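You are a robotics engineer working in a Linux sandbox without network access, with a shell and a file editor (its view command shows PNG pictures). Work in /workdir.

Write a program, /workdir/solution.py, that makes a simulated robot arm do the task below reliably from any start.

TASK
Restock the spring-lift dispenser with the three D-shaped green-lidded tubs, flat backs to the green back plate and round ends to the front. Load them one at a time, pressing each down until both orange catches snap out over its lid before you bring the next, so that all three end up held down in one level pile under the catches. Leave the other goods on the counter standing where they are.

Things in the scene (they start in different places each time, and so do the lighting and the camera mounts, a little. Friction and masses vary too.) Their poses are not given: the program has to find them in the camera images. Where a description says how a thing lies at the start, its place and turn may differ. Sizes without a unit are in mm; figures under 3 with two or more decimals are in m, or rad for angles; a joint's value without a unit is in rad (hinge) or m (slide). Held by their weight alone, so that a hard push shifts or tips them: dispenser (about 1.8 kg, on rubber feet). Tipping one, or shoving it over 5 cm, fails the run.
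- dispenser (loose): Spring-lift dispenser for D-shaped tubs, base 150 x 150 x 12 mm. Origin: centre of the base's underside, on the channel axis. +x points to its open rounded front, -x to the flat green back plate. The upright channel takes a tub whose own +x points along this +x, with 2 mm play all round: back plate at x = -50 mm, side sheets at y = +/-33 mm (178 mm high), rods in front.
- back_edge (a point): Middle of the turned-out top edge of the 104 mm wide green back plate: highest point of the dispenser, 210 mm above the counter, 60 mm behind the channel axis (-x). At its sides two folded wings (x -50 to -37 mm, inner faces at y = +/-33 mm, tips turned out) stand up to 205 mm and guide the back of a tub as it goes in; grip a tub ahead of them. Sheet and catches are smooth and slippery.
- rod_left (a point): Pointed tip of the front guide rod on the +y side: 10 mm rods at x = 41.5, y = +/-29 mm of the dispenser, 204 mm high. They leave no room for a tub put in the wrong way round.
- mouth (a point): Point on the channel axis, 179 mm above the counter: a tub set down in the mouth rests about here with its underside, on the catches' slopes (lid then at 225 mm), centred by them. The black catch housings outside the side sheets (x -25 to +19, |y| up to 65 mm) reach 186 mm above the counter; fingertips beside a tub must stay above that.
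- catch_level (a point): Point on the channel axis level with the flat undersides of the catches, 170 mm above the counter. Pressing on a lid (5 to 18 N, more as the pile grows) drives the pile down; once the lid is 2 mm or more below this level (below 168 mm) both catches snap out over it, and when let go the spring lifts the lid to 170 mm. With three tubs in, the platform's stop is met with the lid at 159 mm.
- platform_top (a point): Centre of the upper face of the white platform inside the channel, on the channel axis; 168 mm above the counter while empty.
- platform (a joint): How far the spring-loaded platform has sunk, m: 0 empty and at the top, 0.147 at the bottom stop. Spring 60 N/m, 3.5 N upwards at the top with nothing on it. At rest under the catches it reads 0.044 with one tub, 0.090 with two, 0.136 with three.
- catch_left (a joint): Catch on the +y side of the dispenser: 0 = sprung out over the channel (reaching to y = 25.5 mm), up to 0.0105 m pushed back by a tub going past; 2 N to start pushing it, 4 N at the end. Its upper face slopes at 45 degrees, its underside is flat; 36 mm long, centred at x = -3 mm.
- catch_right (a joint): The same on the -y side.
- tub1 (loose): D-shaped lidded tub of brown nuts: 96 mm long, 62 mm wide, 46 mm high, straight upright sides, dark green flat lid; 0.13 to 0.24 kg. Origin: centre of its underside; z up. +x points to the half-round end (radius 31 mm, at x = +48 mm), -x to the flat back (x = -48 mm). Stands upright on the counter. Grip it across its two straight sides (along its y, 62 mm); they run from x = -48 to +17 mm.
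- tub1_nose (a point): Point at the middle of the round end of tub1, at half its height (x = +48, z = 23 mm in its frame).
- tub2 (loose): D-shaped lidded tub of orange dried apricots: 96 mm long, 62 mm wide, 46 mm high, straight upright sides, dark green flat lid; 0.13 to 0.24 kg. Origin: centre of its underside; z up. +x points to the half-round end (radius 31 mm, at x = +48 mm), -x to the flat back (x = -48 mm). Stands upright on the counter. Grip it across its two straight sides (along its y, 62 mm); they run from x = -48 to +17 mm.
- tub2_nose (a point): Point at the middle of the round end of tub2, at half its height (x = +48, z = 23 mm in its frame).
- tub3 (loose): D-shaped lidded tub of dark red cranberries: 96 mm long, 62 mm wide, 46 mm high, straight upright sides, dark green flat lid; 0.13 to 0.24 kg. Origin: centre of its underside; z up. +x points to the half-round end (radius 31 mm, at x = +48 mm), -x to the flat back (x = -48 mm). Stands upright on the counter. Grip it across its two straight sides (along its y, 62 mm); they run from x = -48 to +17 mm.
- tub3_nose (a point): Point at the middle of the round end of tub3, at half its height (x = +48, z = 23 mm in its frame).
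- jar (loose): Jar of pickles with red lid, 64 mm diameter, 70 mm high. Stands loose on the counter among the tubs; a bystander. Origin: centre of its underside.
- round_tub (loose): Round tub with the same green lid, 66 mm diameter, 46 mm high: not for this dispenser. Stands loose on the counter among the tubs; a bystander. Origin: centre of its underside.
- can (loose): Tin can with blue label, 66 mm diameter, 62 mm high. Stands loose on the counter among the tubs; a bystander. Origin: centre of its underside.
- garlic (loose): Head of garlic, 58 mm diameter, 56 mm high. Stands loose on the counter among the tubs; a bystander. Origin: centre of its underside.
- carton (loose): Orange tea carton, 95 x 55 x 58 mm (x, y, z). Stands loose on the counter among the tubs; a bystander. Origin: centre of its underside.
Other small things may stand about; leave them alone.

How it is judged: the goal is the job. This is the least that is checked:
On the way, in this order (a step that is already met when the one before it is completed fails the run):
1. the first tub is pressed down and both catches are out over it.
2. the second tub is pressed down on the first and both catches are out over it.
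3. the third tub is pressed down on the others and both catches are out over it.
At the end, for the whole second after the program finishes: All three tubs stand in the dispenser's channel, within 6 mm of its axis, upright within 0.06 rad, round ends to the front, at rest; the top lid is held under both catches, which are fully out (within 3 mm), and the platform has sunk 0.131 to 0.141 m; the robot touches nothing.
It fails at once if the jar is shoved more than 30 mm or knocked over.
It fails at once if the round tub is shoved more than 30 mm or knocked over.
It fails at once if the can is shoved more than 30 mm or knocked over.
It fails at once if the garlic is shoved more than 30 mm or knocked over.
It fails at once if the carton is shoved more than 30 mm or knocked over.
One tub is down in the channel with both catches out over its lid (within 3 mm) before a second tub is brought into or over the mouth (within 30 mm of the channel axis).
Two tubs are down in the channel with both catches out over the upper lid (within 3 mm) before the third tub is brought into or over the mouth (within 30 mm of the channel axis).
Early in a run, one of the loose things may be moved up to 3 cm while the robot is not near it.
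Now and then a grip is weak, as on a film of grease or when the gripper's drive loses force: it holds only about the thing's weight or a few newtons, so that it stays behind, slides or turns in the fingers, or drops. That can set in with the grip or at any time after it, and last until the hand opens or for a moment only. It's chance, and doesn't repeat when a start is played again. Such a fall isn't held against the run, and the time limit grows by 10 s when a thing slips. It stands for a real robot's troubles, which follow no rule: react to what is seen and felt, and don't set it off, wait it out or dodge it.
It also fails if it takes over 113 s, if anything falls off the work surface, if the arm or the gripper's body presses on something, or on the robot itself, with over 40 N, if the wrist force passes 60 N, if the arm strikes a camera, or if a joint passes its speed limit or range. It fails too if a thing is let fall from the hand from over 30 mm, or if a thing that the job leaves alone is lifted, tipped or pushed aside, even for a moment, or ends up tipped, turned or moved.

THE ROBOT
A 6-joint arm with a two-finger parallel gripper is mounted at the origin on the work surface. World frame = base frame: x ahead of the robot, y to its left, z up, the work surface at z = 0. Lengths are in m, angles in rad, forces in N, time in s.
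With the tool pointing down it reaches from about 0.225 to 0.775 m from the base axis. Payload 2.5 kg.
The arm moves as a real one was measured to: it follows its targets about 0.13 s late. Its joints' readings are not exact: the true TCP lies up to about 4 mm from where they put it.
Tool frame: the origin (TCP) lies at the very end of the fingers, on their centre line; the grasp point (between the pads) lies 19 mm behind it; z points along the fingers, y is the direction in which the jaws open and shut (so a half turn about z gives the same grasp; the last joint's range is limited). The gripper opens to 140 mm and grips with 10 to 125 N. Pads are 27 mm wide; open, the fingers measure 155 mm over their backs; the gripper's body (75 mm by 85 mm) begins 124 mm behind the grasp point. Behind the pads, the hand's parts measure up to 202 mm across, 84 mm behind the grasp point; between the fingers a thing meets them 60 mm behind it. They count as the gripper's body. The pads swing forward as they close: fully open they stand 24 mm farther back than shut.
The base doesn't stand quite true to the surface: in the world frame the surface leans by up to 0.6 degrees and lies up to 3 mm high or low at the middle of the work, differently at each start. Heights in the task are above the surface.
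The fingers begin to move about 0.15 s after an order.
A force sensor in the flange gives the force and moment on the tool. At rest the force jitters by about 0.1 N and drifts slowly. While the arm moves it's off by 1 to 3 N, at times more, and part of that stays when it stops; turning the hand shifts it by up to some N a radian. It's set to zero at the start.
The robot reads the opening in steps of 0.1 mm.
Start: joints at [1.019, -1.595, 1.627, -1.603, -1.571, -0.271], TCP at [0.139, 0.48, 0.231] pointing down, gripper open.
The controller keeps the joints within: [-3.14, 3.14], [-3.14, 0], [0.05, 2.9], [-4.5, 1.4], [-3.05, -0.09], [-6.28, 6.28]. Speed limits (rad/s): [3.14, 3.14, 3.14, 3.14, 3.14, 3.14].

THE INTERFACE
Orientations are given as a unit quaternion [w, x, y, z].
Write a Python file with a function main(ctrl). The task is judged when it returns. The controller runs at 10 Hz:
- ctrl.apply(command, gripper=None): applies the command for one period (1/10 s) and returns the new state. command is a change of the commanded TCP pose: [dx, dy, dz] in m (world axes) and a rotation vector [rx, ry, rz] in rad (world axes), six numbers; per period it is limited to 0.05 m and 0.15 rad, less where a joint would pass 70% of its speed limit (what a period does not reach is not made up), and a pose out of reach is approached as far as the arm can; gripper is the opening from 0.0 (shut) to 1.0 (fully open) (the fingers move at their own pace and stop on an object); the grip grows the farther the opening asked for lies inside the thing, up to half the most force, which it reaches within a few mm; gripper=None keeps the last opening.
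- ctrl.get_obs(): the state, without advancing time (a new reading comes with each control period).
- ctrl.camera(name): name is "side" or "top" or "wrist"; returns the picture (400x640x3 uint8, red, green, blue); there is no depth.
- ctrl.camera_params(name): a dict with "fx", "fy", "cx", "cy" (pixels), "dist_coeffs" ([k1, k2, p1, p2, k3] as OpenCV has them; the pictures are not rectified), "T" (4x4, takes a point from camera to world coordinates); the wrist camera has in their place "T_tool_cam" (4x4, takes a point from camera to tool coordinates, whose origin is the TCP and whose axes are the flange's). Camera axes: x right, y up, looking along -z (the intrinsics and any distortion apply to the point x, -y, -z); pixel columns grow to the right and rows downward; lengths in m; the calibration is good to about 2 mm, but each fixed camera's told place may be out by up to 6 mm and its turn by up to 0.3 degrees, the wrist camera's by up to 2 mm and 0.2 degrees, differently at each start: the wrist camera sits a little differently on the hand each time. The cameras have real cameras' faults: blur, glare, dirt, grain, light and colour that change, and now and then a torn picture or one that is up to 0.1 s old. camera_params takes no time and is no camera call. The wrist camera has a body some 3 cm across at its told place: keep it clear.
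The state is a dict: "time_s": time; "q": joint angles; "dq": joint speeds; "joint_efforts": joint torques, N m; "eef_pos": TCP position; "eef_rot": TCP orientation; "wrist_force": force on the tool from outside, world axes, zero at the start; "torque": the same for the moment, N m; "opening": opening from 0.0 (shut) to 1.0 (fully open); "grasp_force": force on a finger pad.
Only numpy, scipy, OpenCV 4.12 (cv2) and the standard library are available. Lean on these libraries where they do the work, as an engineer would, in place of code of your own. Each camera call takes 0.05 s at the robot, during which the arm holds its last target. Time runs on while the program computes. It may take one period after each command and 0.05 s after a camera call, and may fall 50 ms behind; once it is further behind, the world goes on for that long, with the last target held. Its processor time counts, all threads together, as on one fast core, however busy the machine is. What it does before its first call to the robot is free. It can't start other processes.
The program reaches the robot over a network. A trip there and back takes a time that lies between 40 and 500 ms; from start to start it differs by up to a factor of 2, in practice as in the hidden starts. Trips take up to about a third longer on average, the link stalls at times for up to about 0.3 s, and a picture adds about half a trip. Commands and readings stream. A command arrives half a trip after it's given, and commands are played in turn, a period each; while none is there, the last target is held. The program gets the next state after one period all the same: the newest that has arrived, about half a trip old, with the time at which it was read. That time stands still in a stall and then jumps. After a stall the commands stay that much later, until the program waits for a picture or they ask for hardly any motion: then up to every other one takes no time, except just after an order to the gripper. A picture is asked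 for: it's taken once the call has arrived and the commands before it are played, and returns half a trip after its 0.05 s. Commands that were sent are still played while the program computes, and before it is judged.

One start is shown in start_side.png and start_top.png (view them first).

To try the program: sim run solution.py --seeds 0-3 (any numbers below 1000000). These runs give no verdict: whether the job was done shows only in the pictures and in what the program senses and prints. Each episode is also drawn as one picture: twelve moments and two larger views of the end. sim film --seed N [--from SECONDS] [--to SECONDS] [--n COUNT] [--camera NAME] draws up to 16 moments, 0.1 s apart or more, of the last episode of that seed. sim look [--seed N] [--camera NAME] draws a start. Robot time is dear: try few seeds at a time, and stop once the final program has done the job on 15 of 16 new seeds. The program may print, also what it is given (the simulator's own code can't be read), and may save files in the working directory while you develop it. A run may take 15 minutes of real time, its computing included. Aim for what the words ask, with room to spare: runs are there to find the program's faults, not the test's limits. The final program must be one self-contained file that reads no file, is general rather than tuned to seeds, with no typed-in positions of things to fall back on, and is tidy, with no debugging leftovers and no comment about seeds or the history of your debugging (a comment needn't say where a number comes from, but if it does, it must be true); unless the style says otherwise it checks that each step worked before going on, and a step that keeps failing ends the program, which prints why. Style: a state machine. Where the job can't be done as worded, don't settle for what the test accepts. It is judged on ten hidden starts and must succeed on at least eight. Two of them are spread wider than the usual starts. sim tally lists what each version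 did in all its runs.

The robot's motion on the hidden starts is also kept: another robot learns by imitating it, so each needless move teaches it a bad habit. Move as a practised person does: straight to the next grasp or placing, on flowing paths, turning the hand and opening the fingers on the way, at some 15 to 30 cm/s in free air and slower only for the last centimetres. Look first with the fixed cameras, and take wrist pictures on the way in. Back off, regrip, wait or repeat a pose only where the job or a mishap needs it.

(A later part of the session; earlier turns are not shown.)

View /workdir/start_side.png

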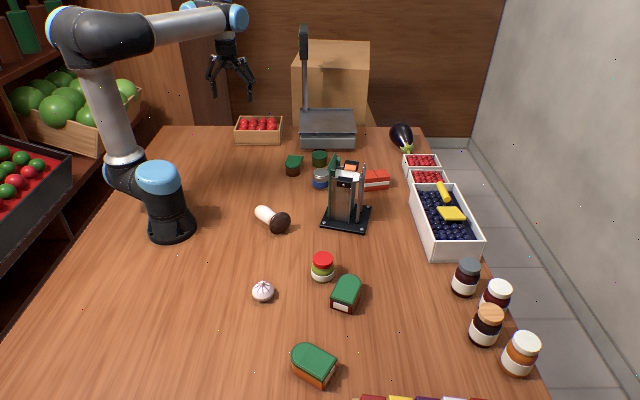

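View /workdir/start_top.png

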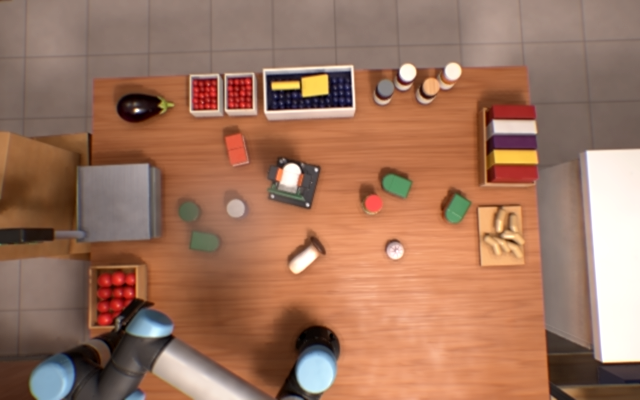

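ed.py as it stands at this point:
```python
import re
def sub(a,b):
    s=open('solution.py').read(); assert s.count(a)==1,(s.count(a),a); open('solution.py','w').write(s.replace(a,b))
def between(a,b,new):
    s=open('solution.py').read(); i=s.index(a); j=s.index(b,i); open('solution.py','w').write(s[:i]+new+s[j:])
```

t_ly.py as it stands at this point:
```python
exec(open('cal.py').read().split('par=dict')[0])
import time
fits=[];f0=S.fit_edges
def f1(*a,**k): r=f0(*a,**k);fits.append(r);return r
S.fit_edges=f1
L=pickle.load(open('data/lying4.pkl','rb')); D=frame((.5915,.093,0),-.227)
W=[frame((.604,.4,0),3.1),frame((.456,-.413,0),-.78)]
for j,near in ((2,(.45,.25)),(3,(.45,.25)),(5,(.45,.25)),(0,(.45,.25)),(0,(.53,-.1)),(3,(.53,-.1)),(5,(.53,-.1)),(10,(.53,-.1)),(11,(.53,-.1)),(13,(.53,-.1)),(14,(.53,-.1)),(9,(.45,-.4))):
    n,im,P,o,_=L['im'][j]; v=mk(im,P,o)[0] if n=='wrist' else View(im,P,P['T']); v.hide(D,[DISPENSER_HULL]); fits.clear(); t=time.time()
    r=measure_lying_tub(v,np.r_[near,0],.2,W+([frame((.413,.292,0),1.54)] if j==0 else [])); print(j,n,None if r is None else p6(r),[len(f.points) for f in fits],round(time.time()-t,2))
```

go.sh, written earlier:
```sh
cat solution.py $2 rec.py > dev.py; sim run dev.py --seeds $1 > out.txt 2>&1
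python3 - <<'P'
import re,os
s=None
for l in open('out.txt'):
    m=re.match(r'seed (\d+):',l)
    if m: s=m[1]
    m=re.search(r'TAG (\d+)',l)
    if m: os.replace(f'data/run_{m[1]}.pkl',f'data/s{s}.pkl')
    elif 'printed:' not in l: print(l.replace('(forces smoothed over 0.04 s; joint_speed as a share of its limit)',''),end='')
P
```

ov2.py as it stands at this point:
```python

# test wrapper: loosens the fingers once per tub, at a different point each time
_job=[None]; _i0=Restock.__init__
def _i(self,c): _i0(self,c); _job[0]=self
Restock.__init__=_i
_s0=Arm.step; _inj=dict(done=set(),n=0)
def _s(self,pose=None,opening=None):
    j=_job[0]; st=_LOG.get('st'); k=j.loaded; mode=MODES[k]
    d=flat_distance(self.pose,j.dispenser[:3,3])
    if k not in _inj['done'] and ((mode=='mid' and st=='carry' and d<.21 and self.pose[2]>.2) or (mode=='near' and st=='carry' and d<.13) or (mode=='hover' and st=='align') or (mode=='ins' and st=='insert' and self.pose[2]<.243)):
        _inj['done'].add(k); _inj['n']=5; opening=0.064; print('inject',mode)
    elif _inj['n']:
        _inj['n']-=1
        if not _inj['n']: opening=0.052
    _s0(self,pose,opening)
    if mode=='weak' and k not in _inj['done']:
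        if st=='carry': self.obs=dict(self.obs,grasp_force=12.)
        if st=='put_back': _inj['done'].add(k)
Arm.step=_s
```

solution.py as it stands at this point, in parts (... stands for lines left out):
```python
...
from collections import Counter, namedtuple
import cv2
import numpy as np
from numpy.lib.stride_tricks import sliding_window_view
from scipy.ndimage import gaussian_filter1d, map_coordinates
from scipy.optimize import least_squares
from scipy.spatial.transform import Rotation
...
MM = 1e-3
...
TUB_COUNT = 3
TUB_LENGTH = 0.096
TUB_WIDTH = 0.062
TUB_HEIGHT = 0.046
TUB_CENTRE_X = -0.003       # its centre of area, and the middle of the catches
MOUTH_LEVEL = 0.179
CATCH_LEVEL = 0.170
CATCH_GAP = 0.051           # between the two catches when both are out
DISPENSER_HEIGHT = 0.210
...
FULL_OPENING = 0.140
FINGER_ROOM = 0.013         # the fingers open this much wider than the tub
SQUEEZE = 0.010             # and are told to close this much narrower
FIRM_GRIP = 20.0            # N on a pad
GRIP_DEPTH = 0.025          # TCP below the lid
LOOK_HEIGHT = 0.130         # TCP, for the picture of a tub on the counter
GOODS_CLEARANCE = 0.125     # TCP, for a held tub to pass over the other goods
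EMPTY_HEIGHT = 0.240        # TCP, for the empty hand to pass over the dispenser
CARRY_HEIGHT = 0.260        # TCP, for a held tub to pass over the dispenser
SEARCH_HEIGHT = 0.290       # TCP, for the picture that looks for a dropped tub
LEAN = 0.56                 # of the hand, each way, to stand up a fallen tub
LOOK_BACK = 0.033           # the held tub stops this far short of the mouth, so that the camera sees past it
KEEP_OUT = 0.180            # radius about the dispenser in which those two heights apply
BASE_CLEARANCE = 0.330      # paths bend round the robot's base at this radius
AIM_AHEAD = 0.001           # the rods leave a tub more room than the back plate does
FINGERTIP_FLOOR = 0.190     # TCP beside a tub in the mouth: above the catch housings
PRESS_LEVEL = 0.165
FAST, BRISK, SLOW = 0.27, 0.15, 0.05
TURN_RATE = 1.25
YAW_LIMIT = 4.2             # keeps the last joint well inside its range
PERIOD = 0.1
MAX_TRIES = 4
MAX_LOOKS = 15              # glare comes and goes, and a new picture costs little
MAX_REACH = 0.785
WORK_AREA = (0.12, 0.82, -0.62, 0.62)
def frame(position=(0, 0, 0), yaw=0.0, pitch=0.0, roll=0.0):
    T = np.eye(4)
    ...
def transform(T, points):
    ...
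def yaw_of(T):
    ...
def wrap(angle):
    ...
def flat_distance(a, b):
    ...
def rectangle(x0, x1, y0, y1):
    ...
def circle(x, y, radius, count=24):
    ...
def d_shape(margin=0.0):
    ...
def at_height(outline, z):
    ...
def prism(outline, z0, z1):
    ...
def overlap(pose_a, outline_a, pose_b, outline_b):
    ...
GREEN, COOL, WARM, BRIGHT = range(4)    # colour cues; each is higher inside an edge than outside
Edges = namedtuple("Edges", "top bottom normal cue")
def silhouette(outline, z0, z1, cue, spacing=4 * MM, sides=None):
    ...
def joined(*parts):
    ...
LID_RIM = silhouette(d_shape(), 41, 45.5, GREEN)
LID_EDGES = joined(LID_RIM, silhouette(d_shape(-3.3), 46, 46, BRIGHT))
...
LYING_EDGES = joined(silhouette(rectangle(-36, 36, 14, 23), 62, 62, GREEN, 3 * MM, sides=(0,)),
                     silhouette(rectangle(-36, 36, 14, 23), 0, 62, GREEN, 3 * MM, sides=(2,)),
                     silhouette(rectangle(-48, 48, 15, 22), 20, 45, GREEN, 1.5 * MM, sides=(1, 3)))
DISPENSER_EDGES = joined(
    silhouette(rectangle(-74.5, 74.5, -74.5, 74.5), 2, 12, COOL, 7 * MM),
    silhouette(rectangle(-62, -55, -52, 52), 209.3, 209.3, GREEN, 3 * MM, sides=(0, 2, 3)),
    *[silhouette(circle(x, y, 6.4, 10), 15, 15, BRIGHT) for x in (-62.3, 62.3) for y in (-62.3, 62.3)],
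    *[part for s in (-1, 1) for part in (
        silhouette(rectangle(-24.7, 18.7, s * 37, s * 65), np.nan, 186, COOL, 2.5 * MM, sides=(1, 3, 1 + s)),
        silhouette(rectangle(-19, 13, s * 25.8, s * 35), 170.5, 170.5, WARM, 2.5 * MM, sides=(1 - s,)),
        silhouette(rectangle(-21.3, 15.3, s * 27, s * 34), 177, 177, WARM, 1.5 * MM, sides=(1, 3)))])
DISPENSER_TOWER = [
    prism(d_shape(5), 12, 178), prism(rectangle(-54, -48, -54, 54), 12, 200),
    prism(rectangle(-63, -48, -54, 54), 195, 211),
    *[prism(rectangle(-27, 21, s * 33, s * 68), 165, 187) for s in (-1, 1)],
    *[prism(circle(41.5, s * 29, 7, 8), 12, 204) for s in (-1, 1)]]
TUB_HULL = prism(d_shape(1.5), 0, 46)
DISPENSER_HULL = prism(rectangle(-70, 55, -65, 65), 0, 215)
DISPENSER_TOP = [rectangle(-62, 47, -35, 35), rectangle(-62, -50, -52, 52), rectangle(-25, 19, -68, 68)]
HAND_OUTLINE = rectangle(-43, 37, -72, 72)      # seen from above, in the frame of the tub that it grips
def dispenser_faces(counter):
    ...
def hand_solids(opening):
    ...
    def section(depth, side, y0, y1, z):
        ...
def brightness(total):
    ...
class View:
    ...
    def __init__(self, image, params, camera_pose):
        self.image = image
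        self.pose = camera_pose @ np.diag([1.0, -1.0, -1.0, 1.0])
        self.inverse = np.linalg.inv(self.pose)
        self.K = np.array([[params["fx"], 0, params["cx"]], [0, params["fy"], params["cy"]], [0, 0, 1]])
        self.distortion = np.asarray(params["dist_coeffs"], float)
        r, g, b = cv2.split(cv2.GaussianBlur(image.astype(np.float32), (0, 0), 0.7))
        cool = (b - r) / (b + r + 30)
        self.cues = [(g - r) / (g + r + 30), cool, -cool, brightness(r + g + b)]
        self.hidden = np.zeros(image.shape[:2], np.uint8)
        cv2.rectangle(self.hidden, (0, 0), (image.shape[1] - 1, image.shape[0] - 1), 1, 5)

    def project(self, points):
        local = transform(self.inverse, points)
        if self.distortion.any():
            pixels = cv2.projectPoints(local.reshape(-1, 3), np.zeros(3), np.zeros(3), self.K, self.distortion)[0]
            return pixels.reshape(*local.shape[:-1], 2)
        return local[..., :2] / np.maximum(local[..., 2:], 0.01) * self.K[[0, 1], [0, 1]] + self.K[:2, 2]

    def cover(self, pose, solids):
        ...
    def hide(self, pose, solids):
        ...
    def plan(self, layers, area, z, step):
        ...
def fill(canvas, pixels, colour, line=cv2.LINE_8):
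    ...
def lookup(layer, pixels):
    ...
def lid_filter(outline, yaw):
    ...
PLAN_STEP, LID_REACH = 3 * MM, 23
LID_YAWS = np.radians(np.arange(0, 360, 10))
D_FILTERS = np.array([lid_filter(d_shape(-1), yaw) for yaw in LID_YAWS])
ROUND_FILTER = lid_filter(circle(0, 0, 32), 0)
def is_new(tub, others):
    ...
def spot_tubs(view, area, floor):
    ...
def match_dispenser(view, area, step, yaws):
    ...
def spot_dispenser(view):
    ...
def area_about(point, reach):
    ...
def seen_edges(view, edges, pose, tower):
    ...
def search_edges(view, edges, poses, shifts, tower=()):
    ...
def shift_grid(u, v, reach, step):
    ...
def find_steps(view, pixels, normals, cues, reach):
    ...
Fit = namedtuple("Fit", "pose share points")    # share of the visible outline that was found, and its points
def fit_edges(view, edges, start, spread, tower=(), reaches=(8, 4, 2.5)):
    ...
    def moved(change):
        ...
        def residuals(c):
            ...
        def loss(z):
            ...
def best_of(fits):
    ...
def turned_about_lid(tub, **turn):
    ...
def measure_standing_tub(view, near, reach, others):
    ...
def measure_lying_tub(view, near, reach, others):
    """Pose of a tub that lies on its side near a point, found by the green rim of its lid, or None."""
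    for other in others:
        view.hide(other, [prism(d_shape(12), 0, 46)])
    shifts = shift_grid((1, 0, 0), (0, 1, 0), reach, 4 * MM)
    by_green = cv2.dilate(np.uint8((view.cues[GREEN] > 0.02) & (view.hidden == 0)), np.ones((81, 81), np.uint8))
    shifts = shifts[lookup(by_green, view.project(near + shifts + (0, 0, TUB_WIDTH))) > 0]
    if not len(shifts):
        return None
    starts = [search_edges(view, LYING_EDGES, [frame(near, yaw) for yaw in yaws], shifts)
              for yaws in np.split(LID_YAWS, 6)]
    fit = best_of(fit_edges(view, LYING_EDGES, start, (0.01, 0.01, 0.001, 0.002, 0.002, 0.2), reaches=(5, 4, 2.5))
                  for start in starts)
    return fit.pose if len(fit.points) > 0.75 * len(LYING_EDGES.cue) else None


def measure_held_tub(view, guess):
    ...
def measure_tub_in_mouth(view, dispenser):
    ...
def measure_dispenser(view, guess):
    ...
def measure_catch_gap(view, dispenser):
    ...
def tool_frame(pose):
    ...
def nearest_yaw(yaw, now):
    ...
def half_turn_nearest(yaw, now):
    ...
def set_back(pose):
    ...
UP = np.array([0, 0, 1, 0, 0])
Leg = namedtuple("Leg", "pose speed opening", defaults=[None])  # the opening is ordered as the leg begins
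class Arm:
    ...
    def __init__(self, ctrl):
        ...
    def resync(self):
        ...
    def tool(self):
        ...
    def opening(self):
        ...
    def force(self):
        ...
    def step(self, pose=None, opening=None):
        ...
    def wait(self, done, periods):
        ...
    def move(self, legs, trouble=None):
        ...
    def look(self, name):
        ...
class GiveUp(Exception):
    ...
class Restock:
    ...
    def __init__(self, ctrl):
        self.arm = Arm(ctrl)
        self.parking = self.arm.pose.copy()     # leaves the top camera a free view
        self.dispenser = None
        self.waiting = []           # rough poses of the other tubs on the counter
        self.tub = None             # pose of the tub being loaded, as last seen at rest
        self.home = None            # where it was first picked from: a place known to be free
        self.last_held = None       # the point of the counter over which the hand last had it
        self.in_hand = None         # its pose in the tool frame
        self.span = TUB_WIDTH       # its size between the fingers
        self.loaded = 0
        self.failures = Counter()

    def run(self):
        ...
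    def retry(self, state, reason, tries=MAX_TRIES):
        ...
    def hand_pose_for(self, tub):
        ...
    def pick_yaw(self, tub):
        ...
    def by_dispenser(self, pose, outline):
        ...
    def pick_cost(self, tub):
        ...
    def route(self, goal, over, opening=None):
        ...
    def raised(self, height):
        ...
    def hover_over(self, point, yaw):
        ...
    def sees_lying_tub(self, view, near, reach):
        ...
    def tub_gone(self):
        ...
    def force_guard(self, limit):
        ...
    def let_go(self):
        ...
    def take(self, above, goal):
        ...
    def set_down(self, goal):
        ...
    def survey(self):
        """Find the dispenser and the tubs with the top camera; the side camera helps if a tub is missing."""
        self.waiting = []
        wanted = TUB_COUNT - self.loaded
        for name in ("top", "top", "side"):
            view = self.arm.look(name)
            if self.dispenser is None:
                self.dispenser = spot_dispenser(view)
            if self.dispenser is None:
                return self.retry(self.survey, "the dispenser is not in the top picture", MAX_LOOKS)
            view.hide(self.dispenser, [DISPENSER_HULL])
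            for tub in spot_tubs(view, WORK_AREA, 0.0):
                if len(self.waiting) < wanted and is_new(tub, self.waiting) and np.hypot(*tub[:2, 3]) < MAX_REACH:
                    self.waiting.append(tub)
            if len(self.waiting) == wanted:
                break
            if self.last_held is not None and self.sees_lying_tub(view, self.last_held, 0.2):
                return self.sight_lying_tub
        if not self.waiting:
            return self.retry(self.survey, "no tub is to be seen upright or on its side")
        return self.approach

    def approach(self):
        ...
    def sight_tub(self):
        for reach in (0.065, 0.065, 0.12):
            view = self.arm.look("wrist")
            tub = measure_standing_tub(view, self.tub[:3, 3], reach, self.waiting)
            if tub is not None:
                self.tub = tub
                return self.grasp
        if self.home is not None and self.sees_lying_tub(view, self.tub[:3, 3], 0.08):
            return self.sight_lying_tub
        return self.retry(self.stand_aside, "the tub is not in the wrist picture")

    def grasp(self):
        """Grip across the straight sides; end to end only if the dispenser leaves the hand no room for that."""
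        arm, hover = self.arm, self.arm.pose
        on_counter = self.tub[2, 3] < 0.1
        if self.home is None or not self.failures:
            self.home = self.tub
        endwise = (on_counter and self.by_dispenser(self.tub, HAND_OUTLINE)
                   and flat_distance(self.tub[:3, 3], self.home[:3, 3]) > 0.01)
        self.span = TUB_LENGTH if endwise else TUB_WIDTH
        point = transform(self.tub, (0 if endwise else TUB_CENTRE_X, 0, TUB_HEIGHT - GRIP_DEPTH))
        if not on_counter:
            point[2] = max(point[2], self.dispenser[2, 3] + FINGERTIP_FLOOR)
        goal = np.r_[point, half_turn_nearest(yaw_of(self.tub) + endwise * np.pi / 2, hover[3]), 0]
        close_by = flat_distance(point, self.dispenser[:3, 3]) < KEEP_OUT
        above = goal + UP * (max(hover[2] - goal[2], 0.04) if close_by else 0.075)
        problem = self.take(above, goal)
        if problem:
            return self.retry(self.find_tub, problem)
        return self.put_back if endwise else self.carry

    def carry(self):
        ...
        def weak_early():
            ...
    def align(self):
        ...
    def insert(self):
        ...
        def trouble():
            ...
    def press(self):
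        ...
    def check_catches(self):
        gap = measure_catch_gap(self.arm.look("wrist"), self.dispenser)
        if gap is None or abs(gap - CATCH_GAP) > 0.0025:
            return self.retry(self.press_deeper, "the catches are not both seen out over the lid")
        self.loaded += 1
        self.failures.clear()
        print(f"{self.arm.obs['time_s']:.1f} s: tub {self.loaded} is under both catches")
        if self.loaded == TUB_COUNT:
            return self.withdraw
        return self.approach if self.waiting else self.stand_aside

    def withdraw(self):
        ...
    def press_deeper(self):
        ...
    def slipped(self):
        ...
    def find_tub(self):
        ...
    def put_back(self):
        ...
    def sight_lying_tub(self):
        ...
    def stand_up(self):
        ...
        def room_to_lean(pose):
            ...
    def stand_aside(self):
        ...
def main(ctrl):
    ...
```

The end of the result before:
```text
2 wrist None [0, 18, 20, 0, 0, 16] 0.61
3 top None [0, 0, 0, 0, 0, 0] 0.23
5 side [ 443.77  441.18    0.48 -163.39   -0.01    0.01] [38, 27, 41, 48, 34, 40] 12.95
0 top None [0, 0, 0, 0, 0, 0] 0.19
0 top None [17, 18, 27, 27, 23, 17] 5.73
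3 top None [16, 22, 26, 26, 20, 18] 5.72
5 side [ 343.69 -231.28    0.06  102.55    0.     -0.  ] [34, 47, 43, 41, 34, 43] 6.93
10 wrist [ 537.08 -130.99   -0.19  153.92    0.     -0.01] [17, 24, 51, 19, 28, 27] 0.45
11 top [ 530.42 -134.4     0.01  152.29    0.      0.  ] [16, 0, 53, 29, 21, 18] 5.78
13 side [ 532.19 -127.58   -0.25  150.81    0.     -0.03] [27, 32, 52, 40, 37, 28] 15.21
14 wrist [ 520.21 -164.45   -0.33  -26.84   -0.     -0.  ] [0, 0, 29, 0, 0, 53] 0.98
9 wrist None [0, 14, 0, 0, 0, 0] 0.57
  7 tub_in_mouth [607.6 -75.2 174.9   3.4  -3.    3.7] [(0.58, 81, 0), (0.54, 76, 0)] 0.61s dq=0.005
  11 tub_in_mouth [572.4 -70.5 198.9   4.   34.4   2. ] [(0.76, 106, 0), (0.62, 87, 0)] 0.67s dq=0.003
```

```bash
cd /workdir; python3 - <<'E'
from ed import *
between('        if self.distortion.any():','    def cover','''        rays = local[..., :2] / np.maximum(local[..., 2:], 0.01)
        if self.distortion.any():       # as cv2.projectPoints, which is too slow for the searches
            k1, k2, p1, p2, k3 = self.distortion
            r2 = np.minimum(np.sum(rays ** 2, axis=-1, keepdims=True), 1.5)
            rays = rays * (1 + r2 * (k1 + r2 * (k2 + r2 * k3)) + 2 * rays @ [[p2], [p1]]) + r2 * (p2, p1)
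        return rays * self.focal + self.centre

''')
between('        self.K = ','        self.distortion =','''        self.focal, self.centre = (params["fx"], params["fy"]), (params["cx"], params["cy"])
''')
sub('''    by_green = cv2.dilate(np.uint8((view.cues[GREEN] > 0.02) & (view.hidden == 0)), np.ones((81, 81), np.uint8))
    shifts = shifts[lookup(by_green, view.project(near + shifts + (0, 0, TUB_WIDTH))) > 0]
''','''    pixels = view.project(near + shifts + (0, 0, TUB_WIDTH))
    green = lookup(view.cues[GREEN], pixels)
    greenish = (green > np.median(green) + 0.09) & (lookup(view.hidden, pixels) == 0)
    side = round(len(shifts) ** 0.5)
    shifts = shifts[cv2.dilate(np.uint8(greenish).reshape(side, side), np.ones((13, 13), np.uint8)).ravel() > 0]
''')
sub('0.75 * len(LYING','0.8 * len(LYING')
sub('if self.last_held is not None and self.sees_lying_tub(view, self.last_held, 0.2):','if name == "top" and self.last_held is not None and self.sees_lying_tub(view, self.last_held, 0.2):')
sub('if self.home is None or not self.failures:','if self.last_held is None:')
sub('if self.home is not None and self.sees','if self.last_held is not None and self.sees')
sub('        self.failures.clear()','        self.last_held = None\n        self.failures.clear()')
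E
python3 t_ly.py | grep -v side; sed -i 's/mode=MODES\[k\]/mode=(MODES+[None])[k]/' ov2.py; (cat ov2.py; echo "MODES=['mid','mid',None]")>ov3.py; bash go.sh 4 ov3.py; python3 show.py 4
```

View /workdir/m.png

```text
2 wrist None [0, 0, 20, 0, 0, 20] 1.02
3 top [417.84 291.8    0.01  33.2    0.     0.  ] [53, 29, 25, 31, 31, 29] 1.38
0 top None [23, 29, 20, 26, 29, 22] 1.07
0 top None [17, 18, 29, 27, 29, 17] 0.81
3 top None [16, 22, 29, 26, 29, 18] 0.89
10 wrist [ 537.08 -130.99   -0.19  153.92    0.     -0.01] [17, 24, 51, 19, 28, 27] 0.28
11 top None [16, 0, 29, 29, 29, 18] 1.05
14 wrist [ 520.21 -164.45   -0.33  -26.84   -0.     -0.  ] [26, 0, 29, 50, 16, 53] 0.99
9 wrist None [0, 14, 0, 0, 0, 0] 0.52
seed 4: ran (99.76 s, 7.01 s of it while the program computed)
  peaks : {'wrist_N': 13.72, 'joint_speed': 0.65}
    inject mid
    7.1 s: the tub slipped out of the hand
    19.6 s: the tub had fallen on its side
    32.7 s: tub 1 is under both catches
    inject mid
    40.0 s: the tub slipped out of the hand
    41.6 s: the tub is not below the hand
    51.2 s: the fallen tub is not in the wrist picture
    59.8 s: the fallen tub is not in the wrist picture
    68.5 s: the fallen tub is not in the wrist picture
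    90.4 s: tub 2 is under both catches
    93.5 s: no tub is to be seen upright or on its side
    93.5 s: no tub is to be seen upright or on its side
    93.5 s: no tub is to be seen upright or on its side
    Stopped with 2 of 3 tubs loaded: no tub is to be seen upright or on its side
seed 4 drawn, picture: /workdir/pics/film_25_4.png
1 run
4 survey@0.0 approach@0.0 sight_tub@2.2 grasp@2.4 carry@4.8 slipped@7.1 find_tub@7.1 sight_lying_tub@8.4 stand_up@10.8 find_tub@19.6 grasp@21.2 carry@24.5 align@26.6 insert@26.8 press@29.5 check_catches@32.1 approach@32.3 sight_tub@34.7 grasp@34.9 carry@37.2 slipped@40.0 find_tub@40.0 stand_aside@41.2 survey@44.9 sight_lying_tub@44.9 stand_aside@50.8 survey@54.7 sight_lying_tub@54.7 stand_aside@59.4 survey@63.3 sight_lying_tub@63.3 stand_aside@68.1 survey@72.0 approach@72.0 sight_tub@79.0 grasp@79.2 carry@81.4 align@84.4 insert@84.6 press@87.2 check_catches@89.8 stand_aside@90.0 survey@93.5 survey@93.5 survey@93.5 survey@93.5
  1 standing_tub [412.8 291.6   0.2  88.3  -0.   -0. ] [(1.0, 140, 0), (0.56, 79, 0)] 0.06s dq=0.003
  2 standing_tub None [(0.31, 39, 0), (0.25, 30, 0)] 0.10s dq=0.002
  2 lying_tub [408.3 292.9   0.2  34.3  -0.    0. ] [(0.0, 0, 0), (0.52, 30, 0)] 0.70s dq=0.002
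  3 lying_tub [412.2 293.5   0.6  34.8   0.    0. ] [(0.0, 0, 0), (0.0, 0, 0)] 0.32s dq=0.003
  4 standing_tub [411.6 290.5  -0.3 -90.2   0.   -0. ] [(0.99, 138, 0), (0.54, 75, 0)] 0.06s dq=0.003
  5 held_tub [  1.6   0.6 -20.    0.1   0.2  -0. ] [(0.84, 109, 0), (0.88, 110, 0)] 0.04s dq=0.004
  5 dispenser [590.3  95.   -0.  -12.9   0.3   0.1] [(0.9, 130, 71), (0.9, 130, 71)] 0.27s dq=0.004
  6 catch_gap 0.051500000000000004 [] 0.00s dq=0.005
  7 standing_tub [603.5 401.   -1.4 177.5   0.   -0. ] [(0.96, 135, 0), (0.54, 72, 0)] 0.04s dq=0.004
  8 standing_tub None [(0.29, 37, 0), (0.19, 27, 0)] 0.05s dq=0.003
  8 lying_tub None [(0.5, 29, 0), (0.48, 28, 0)] 1.13s dq=0.003
  9 lying_tub None [(0.57, 33, 0), (0.34, 20, 0)] 1.47s dq=0.009
  10 lying_tub [ 833.7  209.6   -1.3 -179.8   -0.    -0. ] [(0.57, 33, 0), (0.33, 19, 0)] 1.41s dq=0.004
  11 lying_tub None [(0.5, 29, 0), (0.45, 22, 0)] 0.42s dq=0.005
  12 lying_tub [833.4 209.6  -1.3 180.   -0.   -0. ] [(0.57, 33, 0), (0.36, 21, 0)] 1.37s dq=0.013
  13 lying_tub None [(0.5, 29, 0), (0.45, 22, 0)] 0.40s dq=0.003
  14 lying_tub [832.9 209.7  -1.3 179.8  -0.   -0. ] [(0.57, 33, 0), (0.36, 21, 0)] 1.41s dq=0.013
  15 lying_tub None [(0.47, 27, 0), (0.4, 23, 0)] 0.39s dq=0.002
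  16 lying_tub None [(0.55, 32, 0), (0.36, 21, 0)] 1.42s dq=0.013
  17 lying_tub None [(0.57, 33, 0), (0.36, 21, 0)] 1.37s dq=0.004
  19 standing_tub [ 456.6 -413.     1.3  -44.4   -0.1    0. ] [(1.0, 140, 0), (0.52, 73, 0)] 0.05s dq=0.003
  20 held_tub [  -2.6    0.8  -19.  -179.9   -0.2    0. ] [(0.9, 114, 0), (0.9, 114, 0)] 0.04s dq=0.003
  20 dispenser [591.8  93.   -0.7 -13.1  -0.    0.2] [(0.84, 118, 85), (0.84, 118, 85)] 0.25s dq=0.003
  21 catch_gap 0.051250000000000004 [] 0.00s dq=0.005
```

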